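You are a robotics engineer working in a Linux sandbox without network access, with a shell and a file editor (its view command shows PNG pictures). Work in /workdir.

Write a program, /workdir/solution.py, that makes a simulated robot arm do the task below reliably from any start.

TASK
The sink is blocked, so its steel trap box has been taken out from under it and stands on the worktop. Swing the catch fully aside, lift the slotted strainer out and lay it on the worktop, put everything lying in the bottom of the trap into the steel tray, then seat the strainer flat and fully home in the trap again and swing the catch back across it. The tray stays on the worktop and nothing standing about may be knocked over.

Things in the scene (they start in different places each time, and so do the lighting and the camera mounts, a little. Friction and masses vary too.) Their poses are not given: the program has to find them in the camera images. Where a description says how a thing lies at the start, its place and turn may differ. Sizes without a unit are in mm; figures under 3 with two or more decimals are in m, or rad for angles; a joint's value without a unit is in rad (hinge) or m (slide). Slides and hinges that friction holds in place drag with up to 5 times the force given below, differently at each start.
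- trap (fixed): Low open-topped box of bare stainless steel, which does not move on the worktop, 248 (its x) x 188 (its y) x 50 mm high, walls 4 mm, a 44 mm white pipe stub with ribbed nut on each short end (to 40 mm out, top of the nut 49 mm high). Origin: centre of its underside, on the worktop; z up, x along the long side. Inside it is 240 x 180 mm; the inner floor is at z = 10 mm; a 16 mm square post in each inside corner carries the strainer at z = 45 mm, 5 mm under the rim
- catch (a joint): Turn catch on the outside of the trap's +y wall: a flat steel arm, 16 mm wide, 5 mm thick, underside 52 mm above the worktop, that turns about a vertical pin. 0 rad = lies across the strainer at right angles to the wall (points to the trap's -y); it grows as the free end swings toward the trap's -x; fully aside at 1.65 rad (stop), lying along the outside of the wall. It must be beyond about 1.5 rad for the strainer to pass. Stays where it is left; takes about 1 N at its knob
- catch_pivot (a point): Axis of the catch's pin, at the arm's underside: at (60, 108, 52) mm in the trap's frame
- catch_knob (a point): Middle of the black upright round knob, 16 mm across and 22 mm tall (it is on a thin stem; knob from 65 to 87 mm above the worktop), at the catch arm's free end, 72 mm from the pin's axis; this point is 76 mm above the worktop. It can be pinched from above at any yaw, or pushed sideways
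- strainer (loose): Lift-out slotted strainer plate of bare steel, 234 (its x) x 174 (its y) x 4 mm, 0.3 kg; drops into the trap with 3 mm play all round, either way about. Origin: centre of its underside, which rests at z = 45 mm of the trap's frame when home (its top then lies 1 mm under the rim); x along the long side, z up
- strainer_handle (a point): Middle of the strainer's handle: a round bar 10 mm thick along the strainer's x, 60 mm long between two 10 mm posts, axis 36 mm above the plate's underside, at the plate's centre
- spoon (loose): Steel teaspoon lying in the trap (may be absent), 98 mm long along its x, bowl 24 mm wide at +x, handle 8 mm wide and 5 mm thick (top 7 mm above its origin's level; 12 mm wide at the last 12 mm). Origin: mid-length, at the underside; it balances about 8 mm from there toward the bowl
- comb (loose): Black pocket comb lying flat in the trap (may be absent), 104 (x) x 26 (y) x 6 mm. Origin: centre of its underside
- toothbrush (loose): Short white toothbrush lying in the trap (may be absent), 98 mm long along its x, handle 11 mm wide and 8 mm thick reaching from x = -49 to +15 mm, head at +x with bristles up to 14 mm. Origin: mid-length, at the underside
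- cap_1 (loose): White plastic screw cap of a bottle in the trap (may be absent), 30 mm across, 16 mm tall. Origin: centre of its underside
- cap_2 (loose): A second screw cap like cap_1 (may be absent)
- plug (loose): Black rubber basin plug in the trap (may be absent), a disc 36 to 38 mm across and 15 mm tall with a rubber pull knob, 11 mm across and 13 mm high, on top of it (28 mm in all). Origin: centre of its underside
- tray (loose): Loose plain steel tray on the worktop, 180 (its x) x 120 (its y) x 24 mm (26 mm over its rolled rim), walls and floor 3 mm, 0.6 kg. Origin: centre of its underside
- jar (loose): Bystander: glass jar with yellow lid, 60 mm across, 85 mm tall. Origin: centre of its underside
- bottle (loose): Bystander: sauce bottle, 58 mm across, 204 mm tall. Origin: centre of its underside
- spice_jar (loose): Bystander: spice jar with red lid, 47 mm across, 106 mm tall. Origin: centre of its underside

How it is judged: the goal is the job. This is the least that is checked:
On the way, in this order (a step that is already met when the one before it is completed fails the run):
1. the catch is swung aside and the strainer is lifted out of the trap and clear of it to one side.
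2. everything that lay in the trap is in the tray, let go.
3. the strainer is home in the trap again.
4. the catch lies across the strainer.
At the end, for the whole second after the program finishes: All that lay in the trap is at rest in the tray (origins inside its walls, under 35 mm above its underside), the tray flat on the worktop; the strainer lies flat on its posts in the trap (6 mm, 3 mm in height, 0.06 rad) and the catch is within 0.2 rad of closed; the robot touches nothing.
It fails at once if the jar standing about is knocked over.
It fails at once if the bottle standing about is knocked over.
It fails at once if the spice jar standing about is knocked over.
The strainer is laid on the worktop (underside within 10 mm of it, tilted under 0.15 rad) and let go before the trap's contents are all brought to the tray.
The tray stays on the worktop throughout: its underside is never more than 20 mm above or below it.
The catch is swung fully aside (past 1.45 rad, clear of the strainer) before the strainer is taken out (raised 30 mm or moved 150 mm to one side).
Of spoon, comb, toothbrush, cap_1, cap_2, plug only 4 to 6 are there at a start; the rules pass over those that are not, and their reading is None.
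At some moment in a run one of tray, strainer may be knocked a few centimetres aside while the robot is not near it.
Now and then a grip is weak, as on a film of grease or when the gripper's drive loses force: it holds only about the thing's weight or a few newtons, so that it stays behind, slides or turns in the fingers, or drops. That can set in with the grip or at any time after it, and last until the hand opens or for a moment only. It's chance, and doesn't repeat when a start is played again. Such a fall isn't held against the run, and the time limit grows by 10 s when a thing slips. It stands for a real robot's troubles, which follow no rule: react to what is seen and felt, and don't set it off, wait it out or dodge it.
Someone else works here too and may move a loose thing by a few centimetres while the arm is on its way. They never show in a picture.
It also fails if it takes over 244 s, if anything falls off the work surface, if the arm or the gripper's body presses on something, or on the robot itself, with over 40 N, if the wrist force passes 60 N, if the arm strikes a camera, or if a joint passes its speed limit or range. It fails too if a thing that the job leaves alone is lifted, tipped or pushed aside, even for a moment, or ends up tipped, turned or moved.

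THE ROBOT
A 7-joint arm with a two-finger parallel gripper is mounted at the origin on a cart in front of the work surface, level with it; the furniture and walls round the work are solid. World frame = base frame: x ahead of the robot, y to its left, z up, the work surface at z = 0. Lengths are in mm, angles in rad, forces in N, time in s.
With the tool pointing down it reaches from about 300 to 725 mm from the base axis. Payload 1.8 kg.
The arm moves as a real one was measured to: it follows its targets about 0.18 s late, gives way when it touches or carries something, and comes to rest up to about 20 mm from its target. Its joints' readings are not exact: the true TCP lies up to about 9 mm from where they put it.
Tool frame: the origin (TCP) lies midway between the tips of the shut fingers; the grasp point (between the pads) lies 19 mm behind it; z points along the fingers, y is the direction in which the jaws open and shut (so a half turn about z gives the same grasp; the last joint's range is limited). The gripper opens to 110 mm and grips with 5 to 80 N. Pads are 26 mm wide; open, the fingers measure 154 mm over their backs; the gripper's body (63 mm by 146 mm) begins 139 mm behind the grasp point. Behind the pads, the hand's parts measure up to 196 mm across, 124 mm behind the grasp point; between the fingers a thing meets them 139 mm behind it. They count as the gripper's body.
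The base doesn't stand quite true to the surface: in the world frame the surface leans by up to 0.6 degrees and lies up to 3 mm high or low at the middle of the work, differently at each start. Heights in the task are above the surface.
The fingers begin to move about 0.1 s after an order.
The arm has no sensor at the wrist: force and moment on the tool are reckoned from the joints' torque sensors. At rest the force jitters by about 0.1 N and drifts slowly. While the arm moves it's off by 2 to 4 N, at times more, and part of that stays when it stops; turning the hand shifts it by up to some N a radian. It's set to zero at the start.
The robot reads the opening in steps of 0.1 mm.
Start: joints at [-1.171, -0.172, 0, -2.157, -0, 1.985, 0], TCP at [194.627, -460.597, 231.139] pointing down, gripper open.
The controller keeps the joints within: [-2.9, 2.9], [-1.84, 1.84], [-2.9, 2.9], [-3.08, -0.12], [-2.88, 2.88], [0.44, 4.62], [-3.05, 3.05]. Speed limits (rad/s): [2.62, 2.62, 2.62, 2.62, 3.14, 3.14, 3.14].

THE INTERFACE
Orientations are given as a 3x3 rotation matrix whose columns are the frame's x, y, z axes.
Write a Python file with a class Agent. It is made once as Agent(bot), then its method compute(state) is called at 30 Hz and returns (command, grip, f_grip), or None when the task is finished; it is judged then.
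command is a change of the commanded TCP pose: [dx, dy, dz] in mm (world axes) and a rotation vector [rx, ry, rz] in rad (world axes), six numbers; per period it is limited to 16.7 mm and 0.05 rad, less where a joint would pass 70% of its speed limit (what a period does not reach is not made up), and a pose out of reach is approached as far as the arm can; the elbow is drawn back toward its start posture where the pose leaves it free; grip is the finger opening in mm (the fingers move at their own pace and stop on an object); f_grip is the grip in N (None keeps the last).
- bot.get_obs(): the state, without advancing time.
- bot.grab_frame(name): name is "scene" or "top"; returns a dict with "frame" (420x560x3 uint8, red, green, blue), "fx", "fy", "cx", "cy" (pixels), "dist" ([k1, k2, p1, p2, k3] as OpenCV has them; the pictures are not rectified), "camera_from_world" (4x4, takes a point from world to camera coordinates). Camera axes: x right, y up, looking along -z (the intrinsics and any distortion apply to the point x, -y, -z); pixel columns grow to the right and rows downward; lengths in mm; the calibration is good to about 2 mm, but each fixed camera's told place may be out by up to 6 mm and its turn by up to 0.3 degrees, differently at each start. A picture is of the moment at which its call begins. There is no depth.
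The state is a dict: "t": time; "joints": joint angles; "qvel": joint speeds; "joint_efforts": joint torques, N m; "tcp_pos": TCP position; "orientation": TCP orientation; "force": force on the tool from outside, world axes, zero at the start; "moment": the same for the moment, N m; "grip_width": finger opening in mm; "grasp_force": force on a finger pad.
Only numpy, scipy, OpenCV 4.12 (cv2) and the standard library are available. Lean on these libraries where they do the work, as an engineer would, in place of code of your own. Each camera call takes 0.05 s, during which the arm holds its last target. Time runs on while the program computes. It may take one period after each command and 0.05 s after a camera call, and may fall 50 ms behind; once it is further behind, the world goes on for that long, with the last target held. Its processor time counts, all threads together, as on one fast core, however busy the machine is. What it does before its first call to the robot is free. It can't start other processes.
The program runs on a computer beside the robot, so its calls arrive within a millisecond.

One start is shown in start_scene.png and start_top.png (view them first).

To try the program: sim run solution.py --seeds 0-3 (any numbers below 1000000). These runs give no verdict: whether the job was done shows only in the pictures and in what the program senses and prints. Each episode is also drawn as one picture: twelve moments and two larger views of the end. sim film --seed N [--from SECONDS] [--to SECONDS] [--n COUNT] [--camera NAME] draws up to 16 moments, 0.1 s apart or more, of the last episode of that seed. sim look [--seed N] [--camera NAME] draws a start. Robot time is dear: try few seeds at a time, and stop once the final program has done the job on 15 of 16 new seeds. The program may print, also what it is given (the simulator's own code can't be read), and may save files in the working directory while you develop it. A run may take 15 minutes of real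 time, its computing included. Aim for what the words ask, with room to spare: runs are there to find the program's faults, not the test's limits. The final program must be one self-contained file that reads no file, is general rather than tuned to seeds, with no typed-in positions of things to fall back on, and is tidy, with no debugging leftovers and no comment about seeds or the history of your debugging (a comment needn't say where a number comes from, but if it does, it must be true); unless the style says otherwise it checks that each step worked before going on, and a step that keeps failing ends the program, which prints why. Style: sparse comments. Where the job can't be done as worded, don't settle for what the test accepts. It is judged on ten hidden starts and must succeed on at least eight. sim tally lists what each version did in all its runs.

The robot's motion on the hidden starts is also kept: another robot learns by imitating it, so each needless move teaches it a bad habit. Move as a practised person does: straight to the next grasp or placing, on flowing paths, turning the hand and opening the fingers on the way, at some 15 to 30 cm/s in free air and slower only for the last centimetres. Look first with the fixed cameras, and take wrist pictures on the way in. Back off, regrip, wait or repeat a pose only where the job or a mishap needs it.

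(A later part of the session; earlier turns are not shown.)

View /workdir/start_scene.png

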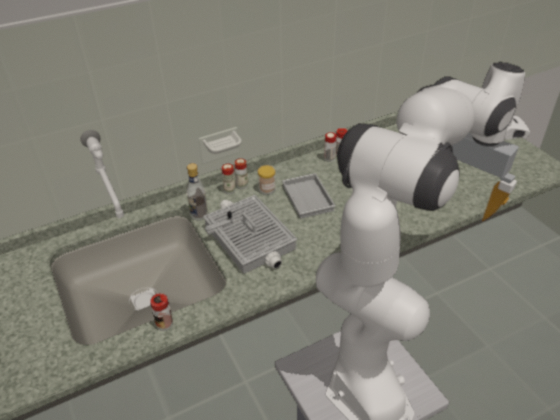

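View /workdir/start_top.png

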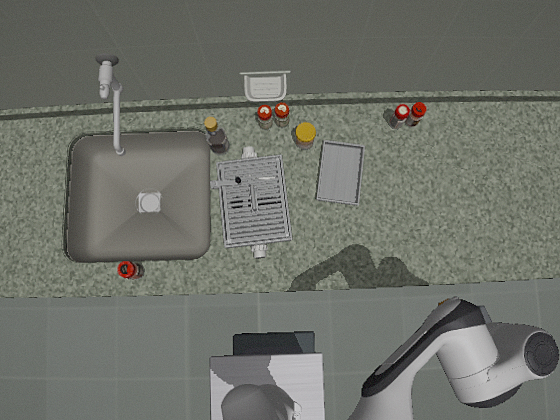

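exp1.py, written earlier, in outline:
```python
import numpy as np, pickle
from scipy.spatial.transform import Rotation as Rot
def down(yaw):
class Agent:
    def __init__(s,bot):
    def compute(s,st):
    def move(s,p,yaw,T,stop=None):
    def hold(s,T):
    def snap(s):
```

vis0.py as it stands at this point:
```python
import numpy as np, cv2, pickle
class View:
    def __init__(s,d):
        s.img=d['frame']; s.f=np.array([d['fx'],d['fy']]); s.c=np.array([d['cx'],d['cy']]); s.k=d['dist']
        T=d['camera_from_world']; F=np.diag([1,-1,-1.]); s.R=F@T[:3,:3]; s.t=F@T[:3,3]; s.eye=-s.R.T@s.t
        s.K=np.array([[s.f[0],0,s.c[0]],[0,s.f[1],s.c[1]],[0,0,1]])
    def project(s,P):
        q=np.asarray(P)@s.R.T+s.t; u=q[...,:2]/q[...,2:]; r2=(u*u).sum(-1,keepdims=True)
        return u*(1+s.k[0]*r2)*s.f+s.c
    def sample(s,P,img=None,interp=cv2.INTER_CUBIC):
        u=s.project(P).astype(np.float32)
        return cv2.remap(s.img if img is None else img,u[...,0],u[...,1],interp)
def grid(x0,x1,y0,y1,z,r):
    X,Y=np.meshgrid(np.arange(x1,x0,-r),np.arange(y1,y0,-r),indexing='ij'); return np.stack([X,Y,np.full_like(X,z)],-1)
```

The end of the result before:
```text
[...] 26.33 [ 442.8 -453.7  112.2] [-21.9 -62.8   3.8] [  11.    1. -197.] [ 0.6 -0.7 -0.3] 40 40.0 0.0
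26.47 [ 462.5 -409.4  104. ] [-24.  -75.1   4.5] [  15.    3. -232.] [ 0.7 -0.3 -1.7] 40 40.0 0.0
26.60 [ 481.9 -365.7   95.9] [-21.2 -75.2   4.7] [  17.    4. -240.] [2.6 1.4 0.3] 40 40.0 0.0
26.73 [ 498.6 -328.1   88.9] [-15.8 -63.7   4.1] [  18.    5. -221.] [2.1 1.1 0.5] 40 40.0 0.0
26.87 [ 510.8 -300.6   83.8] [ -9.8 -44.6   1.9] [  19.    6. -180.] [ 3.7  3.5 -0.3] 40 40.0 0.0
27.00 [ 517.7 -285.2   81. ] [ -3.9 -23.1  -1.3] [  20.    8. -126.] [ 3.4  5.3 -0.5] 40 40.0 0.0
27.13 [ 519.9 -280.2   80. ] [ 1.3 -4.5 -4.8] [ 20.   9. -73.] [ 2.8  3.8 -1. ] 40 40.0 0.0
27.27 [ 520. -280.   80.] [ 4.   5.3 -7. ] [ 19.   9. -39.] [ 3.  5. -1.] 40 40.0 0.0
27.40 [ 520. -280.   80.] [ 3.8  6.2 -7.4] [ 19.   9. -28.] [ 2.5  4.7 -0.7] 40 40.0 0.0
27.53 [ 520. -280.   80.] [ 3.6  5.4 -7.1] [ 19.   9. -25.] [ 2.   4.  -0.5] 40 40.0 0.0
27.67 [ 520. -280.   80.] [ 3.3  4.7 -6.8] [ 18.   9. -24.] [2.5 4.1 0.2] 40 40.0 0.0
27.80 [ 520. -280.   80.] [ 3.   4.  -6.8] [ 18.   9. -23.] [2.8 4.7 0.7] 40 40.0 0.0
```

```bash
cd /workdir; cat > fit1.py <<'E'
import pickle,numpy as np,cv2
from scipy.optimize import least_squares
from scipy.spatial.transform import Rotation as Rot
from exp1 import down
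from vis0 import *
L,P=pickle.load(open('exp1.pkl','rb'))
t=np.array([l['t'] for l in L]);X=np.array([np.r_[l['tcp_pos'],np.arctan2(l['orientation'][1,0],l['orientation'][0,0])*300] for l in L]);C=np.array([np.r_[l['cmd'],l['yaw']*300] for l in L])
print(np.unique(np.diff(t).round(3)))
def sim(p,ax,i0,i1):
    w,tau,dl,fr,b=p; dt=.002; T=np.arange(t[i0],t[i1],dt); c=np.interp(T-dl,t,C[:,ax]); x=X[i0,ax]; v=0; o=[]
    for u in c:
        v+=dt*w*w*(u+b-x-tau*v); f=dt*w*w*fr; v=np.sign(v)*max(abs(v)-f,0); x+=v*dt; o.append(x)
    return np.interp(t[i0:i1],T,o)-X[i0:i1,ax]
for ax,a,b in((0,0,12),(1,0,12),(2,3,5.3),(0,15.9,18),(1,15.9,27.7),(3,17.9,27)):
    i0,i1=np.searchsorted(t,[a,b]); r=least_squares(sim,[10,.15,.02,3,0],args=(ax,i0,i1),bounds=([2,0,-.02,0,-10],[60,1,.15,20,10]),diff_step=1e-2)
    print(ax,r.x.round(3),r.fun.std())
rows=[]
for n in('scene','top'):
  ims=[]
  for p in P:
    v=View(p[n]);o=p['obs'];u=v.project(o['tcp_pos']+[0,0,60]);uu=v.project(o['tcp_pos'])
    M=np.array([[4,0,200-4*u[0]],[0,4,200-4*u[1]]]);im=cv2.warpAffine(v.img[...,::-1].copy(),M,(400,400),flags=cv2.INTER_CUBIC)
    for s in(-1,1):
      q=M@np.r_[v.project(o['tcp_pos']+s*o['grip_width']/2*o['orientation'][:,1]),1];cv2.circle(im,tuple(q.round().astype(int)),2,(255,0,0),-1)
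    ims.append(im)
  ims.append(ims[0]*0)
  cv2.imwrite('/tmp/%s.png'%n,np.vstack([np.hstack(ims[i*4:i*4+4]) for i in range(3)]))
E
python3 fit1.py
```

View /tmp/scene.png

View /tmp/top.png

View /workdir/pics/film_25_1.png

```text
[0.033 0.133]
0 [ 4.5737e+01  1.7000e-01  2.4000e-02  4.1090e+00 -1.7260e+00] 1.7857231645151386
1 [9.48  0.071 0.15  2.178 4.019] 1.056762430984239
2 [ 7.178  0.136  0.05   4.728 -1.057] 0.19395130304955463
0 [ 7.885  0.263 -0.02  13.64   5.252] 1.0584066463322797
1 [9.209 0.113 0.09  4.175 2.496] 1.6013344675426622
3 [59.994  0.106  0.116  5.491 -0.892] 0.7163146966425986
```

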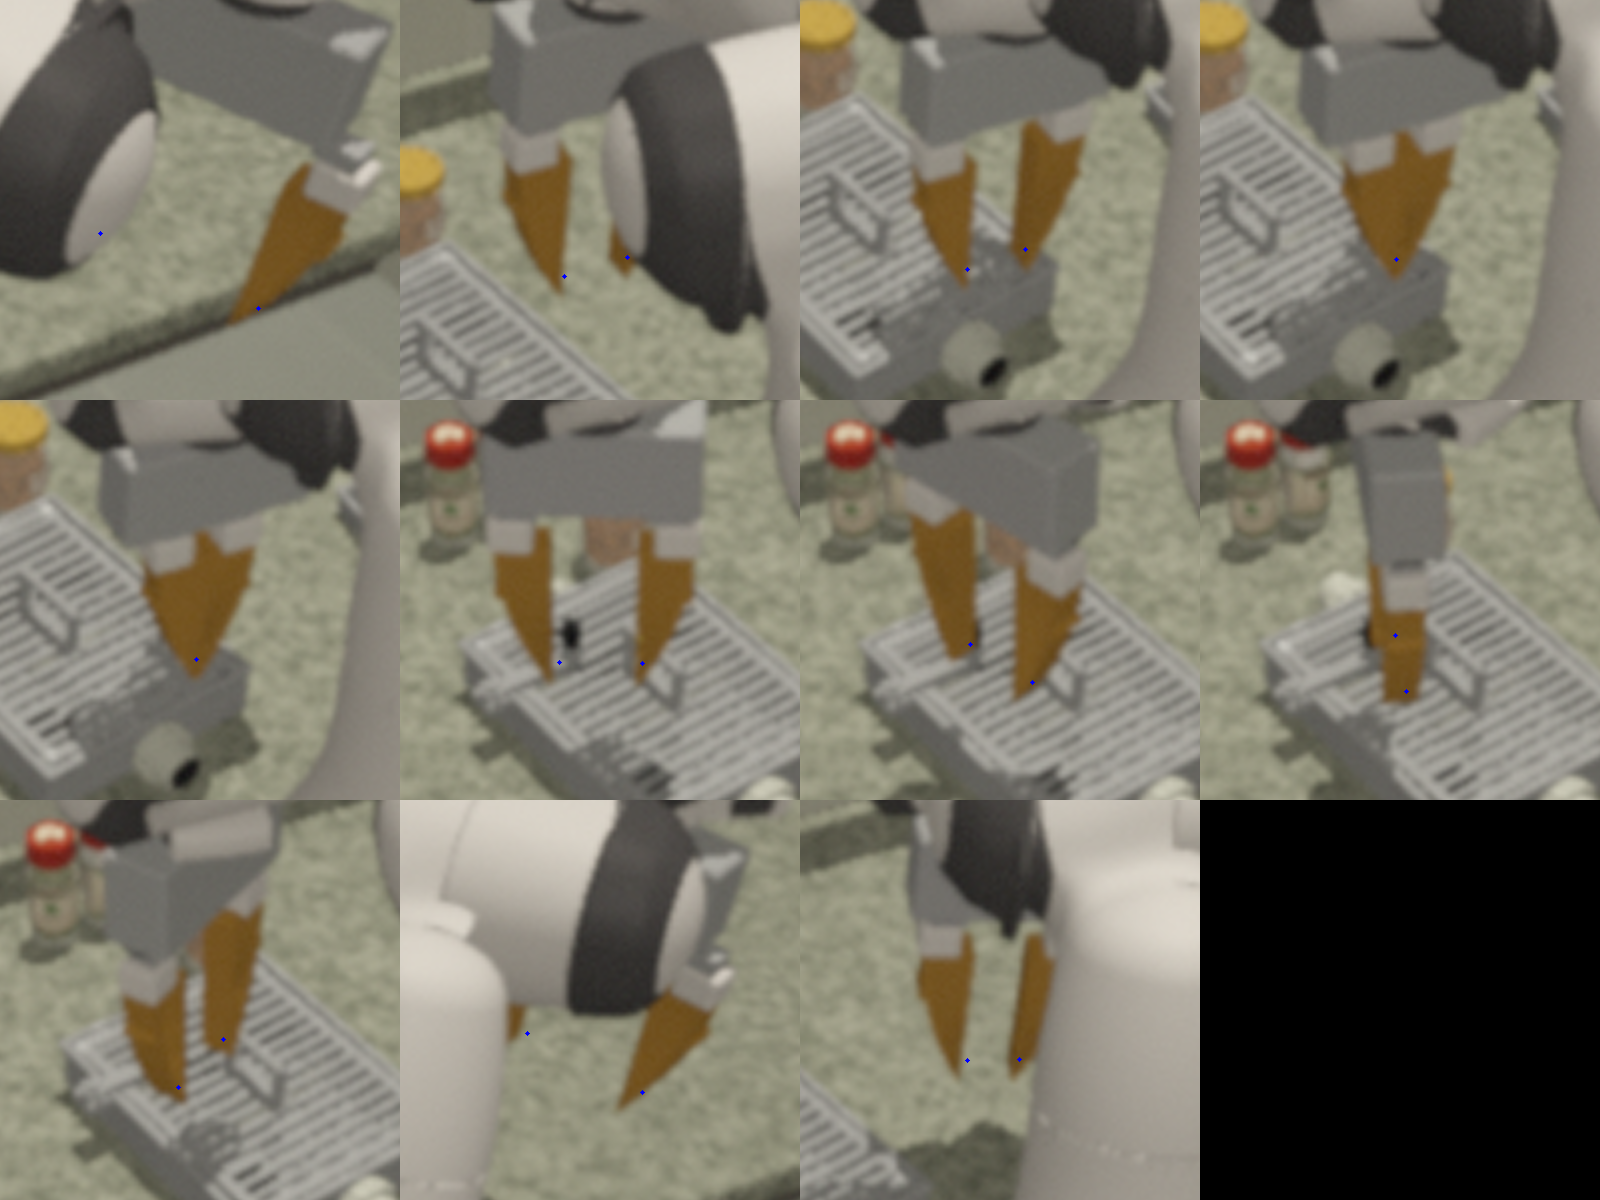

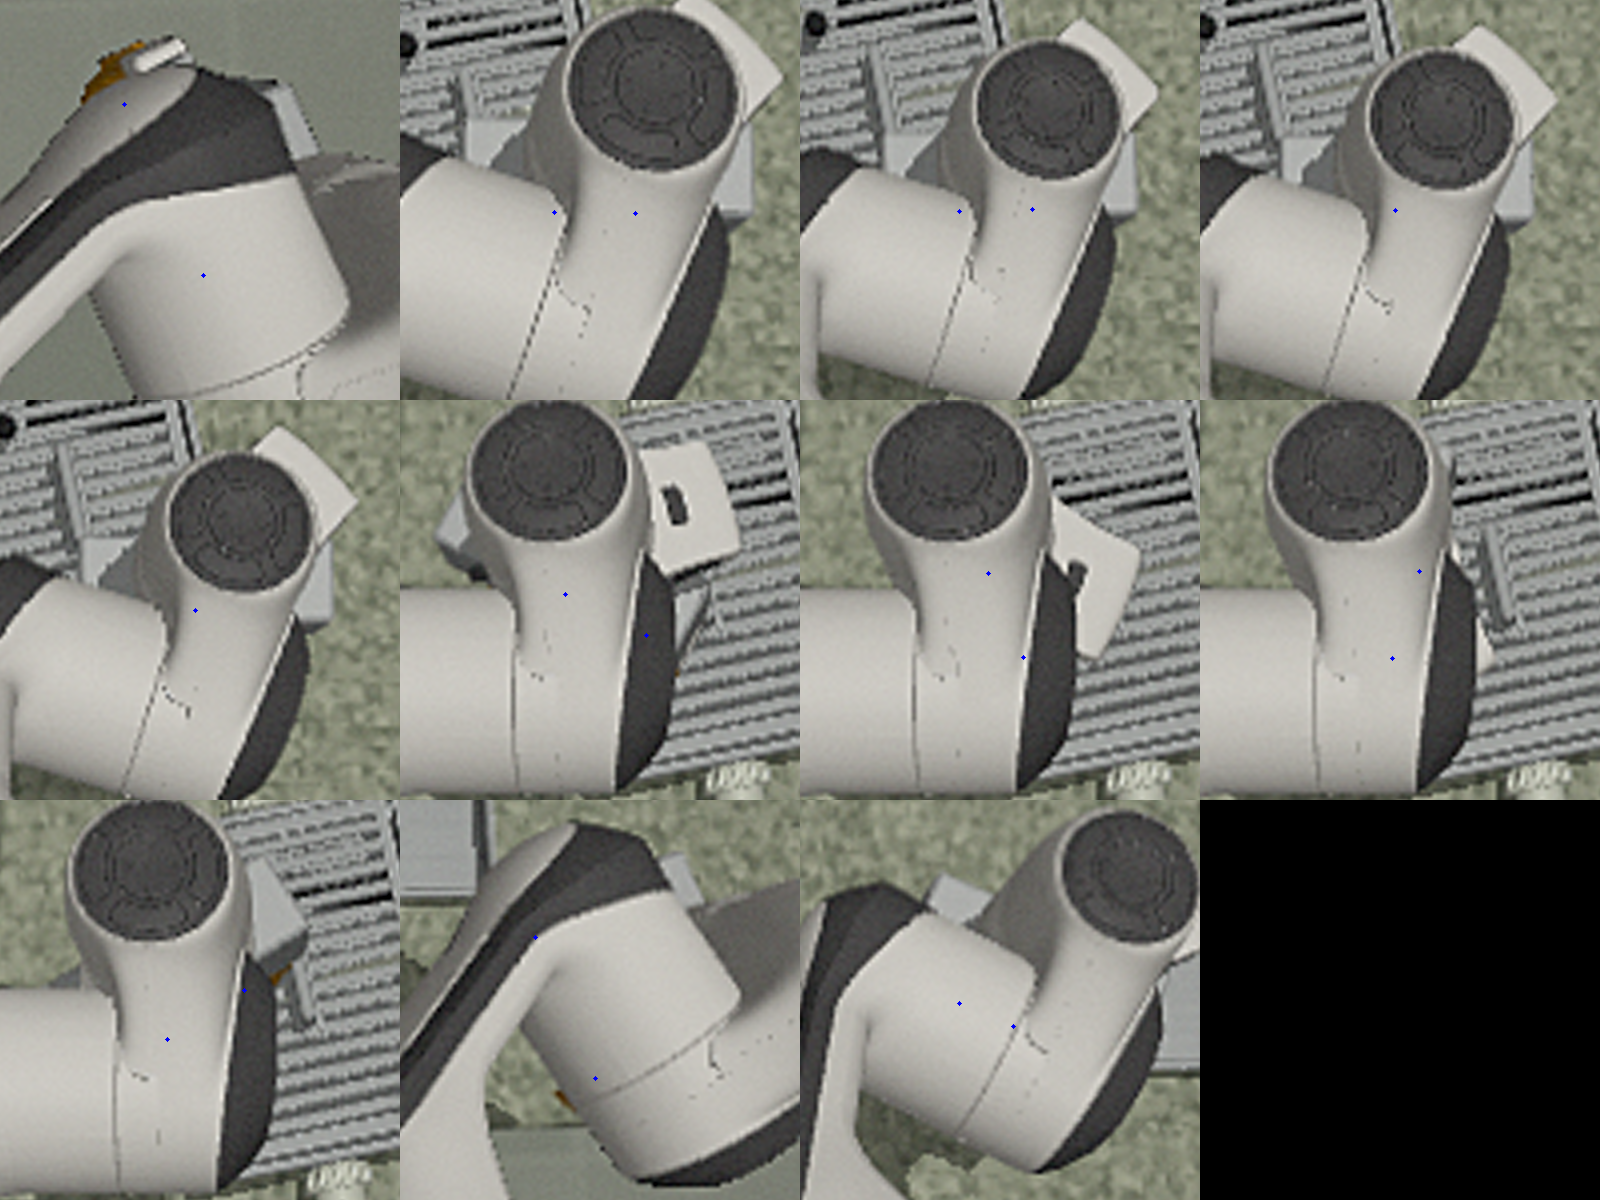

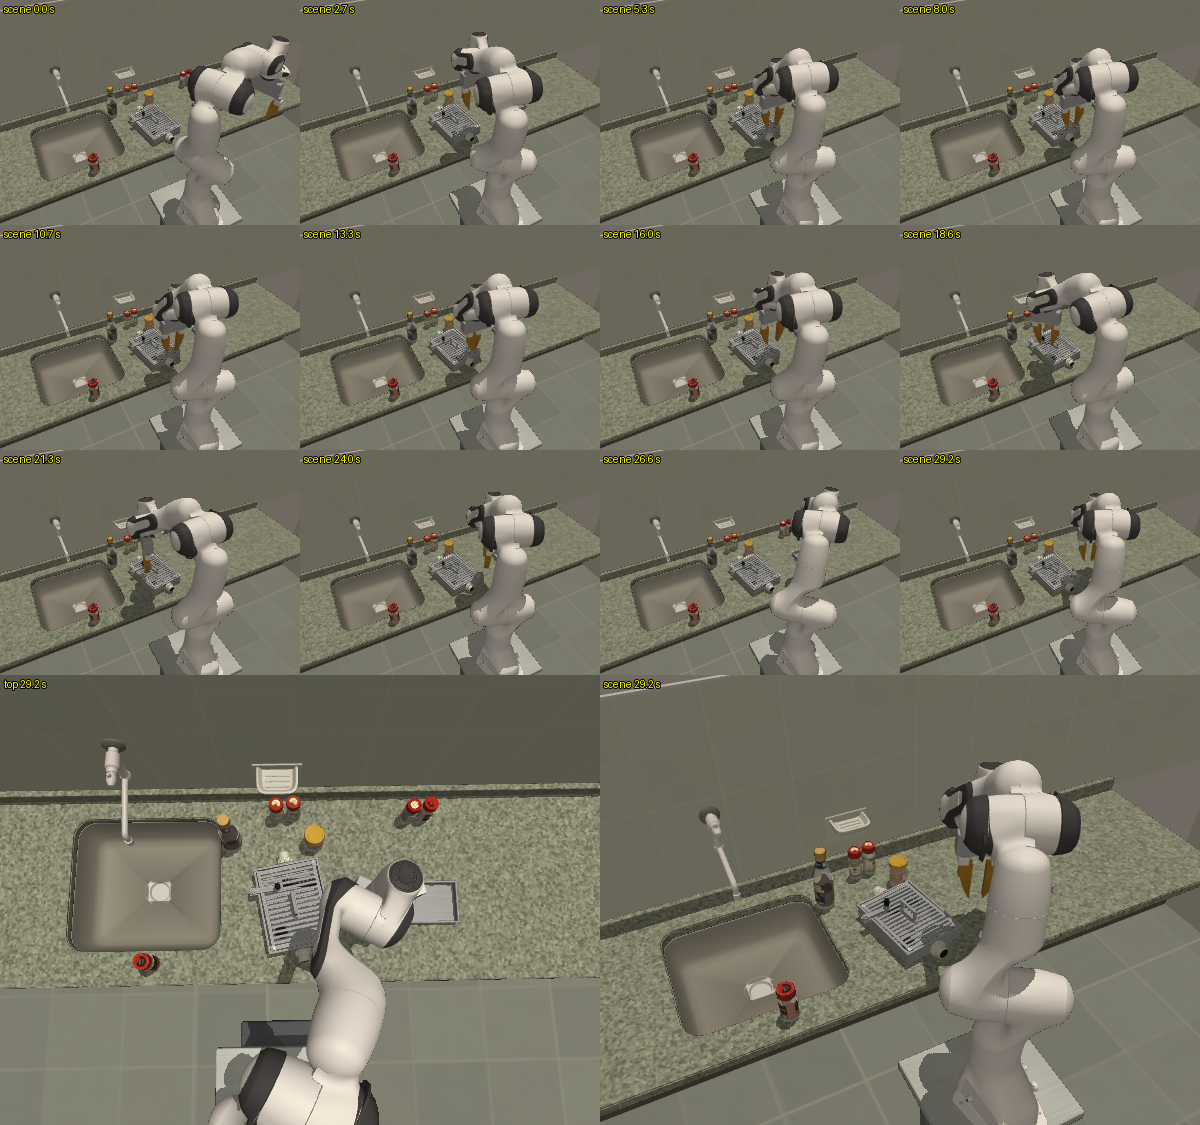

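```bash
cd /workdir; cat > fit2.py <<'E'
import pickle,numpy as np,cv2
from scipy.optimize import least_squares
from vis0 import *
np.set_printoptions(precision=2,suppress=True,linewidth=200)
L,P=pickle.load(open('exp1.pkl','rb'))
ps=[P[i] for i in(2,3,5,6,7,8)]
def sd(poly,Q):
    h=cv2.convexHull(poly.astype(np.float32),returnPoints=False)[:,0]; a=poly[h]; e=np.roll(a,-1,0)-a; n=np.c_[e[:,1],-e[:,0]]; n/=np.linalg.norm(n,axis=1)[:,None]+1e-9
    return ((Q[:,None]-a)*n).sum(-1).max(1)
def model(p,v,o,Q,d):
    t0,t1,t2,w0,w1,z0,y0,sg=p; out=[]
    for s in(-1,1):
        V=np.array([[a*w/2,s*(o['grip_width']/2+y0+b*t),-z] for z,t,w in((z0,t0,w0),(40,t1,w0+(w1-w0)*.45),(90,t2,w1)) for a in(-1,1) for b in(0,1)])
        out.append(sd(v.project(V@o['orientation'].T+o['tcp_pos'])+d,Q))
    from scipy.special import ndtr
    return np.minimum(1,ndtr(-out[0]/sg)+ndtr(-out[1]/sg))
D=[];ims=[]
for p in ps:
    v=View(p['scene']);o=p['obs'];f=v.img.astype(float); F=f[...,0]-f[...,2]-.5*(f[...,1]-f[...,2])
    m=np.zeros((420,560),np.uint8)
    for s in(-1,1):
        V=np.array([[a*22,s*(o['grip_width']/2+b),-z] for z in(-14,50) for a in(-1,1) for b in(-10,32)])
        cv2.fillConvexPoly(m,cv2.convexHull(v.project(V@o['orientation'].T+o['tcp_pos']).round().astype(np.int32)),1)
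    y,x=np.nonzero(m);D.append((v,o,np.c_[x,y].astype(float),F[y,x],F))
def res(x,show=False):
    r=[]
    for i,(v,o,Q,F,FF) in enumerate(D):
        a=model(x[:8],v,o,Q,x[8+2*(i>1):10+2*(i>1)]);A=np.c_[a,1-a];c=np.linalg.lstsq(A,F,rcond=None)[0];r.append(A@c-F)
        if show:
            im=np.zeros_like(FF);im[Q[:,1].astype(int),Q[:,0].astype(int)]=r[-1];u=Q.mean(0).astype(int);sl=np.s_[u[1]-30:u[1]+30,u[0]-30:u[0]+30]
            ims.append(np.vstack([FF[sl]*3+30,im[sl]*5+128]));print(c)
    return np.concatenate(r)
r=least_squares(res,[4,15,30,24,26,0,0,1,-1,2,-1,2],loss='soft_l1',f_scale=6,diff_step=None,x_scale=1.)
print(r.x,r.fun.std());res(r.x,True)
for i,(v,o,Q,F,FF) in enumerate(D):
    def f(d):
        a=model(r.x[:8],v,o,Q,d);A=np.c_[a,1-a];return A@np.linalg.lstsq(A,F,rcond=None)[0]-F
    print(least_squares(f,[0,0.]).x)
cv2.imwrite('/tmp/a.png',cv2.resize(np.clip(np.hstack(ims),0,255).astype(np.uint8),None,fx=5,fy=5,interpolation=cv2.INTER_NEAREST))
# kinematics
DH=[(0,333,0),(0,0,-1),(0,316,1),(82.5,0,1),(-82.5,384,-1),(0,0,1),(88,0,1)]
def fk(q):
    T=np.eye(4)
    for (a,d,al),t in zip(DH,q):
        ca,sa=(1,0) if al==0 else (0,al);c,s=np.cos(t),np.sin(t)
        T=T@np.array([[c,-s,0,a],[s*ca,c*ca,-sa,-d*sa],[s*sa,c*sa,ca,d*ca],[0,0,0,1]])
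    return T
for l in L[::150]:
    T=fk(l['joints']);print(T[:3,:3].T@(l['tcp_pos']-T[:3,3]),(T[:3,:3].T@l['orientation'])[0],l['joints'])
o=[]
for s in (0,20,23,17,8,14):
  d=pickle.load(open('starts/s%02d.pkl'%s,'rb'));f=d['scene']['frame'][140:300,170:370].astype(float)+1
  o.append(cv2.resize(np.clip(128+600*np.log(f[...,2]/f[...,1]),0,255).astype(np.uint8),None,fx=3,fy=3))
cv2.imwrite('/tmp/b.png',np.vstack([np.hstack(o[:3]),np.hstack(o[3:])]))
E
python3 fit2.py
```

View /tmp/a.png

View /tmp/b.png

```text
[-0.26 18.34 36.34 24.35 25.37  3.55  0.97  0.95 -1.83  3.39 -1.59  3.34] 5.678672377363766
[56.99  6.65]
[57.1   6.05]
[57.56  5.39]
[57.38  5.66]
[43.92  6.14]
[57.56  5.01]
[-1.84  3.42]
[-1.81  3.17]
[-1.62  3.51]
[-1.52  3.15]
[-1.87  3.53]
[-1.53  3.35]
[ -0.   -0.  348.3] [ 1. -0.  0.] [-1.17 -0.17  0.   -2.16  0.    1.99 -0.  ]
[  0.   -0.  348.3] [ 1. -0.  0.] [-0.42  0.04  0.13 -2.41  0.02  2.43 -0.31]
[  0.   -0.  348.3] [1. 0. 0.] [-0.32  0.03  0.04 -2.42  0.02  2.43 -0.3 ]
[  0.   -0.  348.3] [ 1. -0.  0.] [-0.3   0.04  0.01 -2.42  0.01  2.49 -0.3 ]
[ -0.    0.  348.3] [ 1. -0. -0.] [-0.07 -0.03  0.07 -2.27  0.01  2.24  1.85]
[ -0.   -0.  348.3] [ 1. -0. -0.] [-0.8   0.45 -0.16 -1.63  0.09  2.08  0.23]
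```

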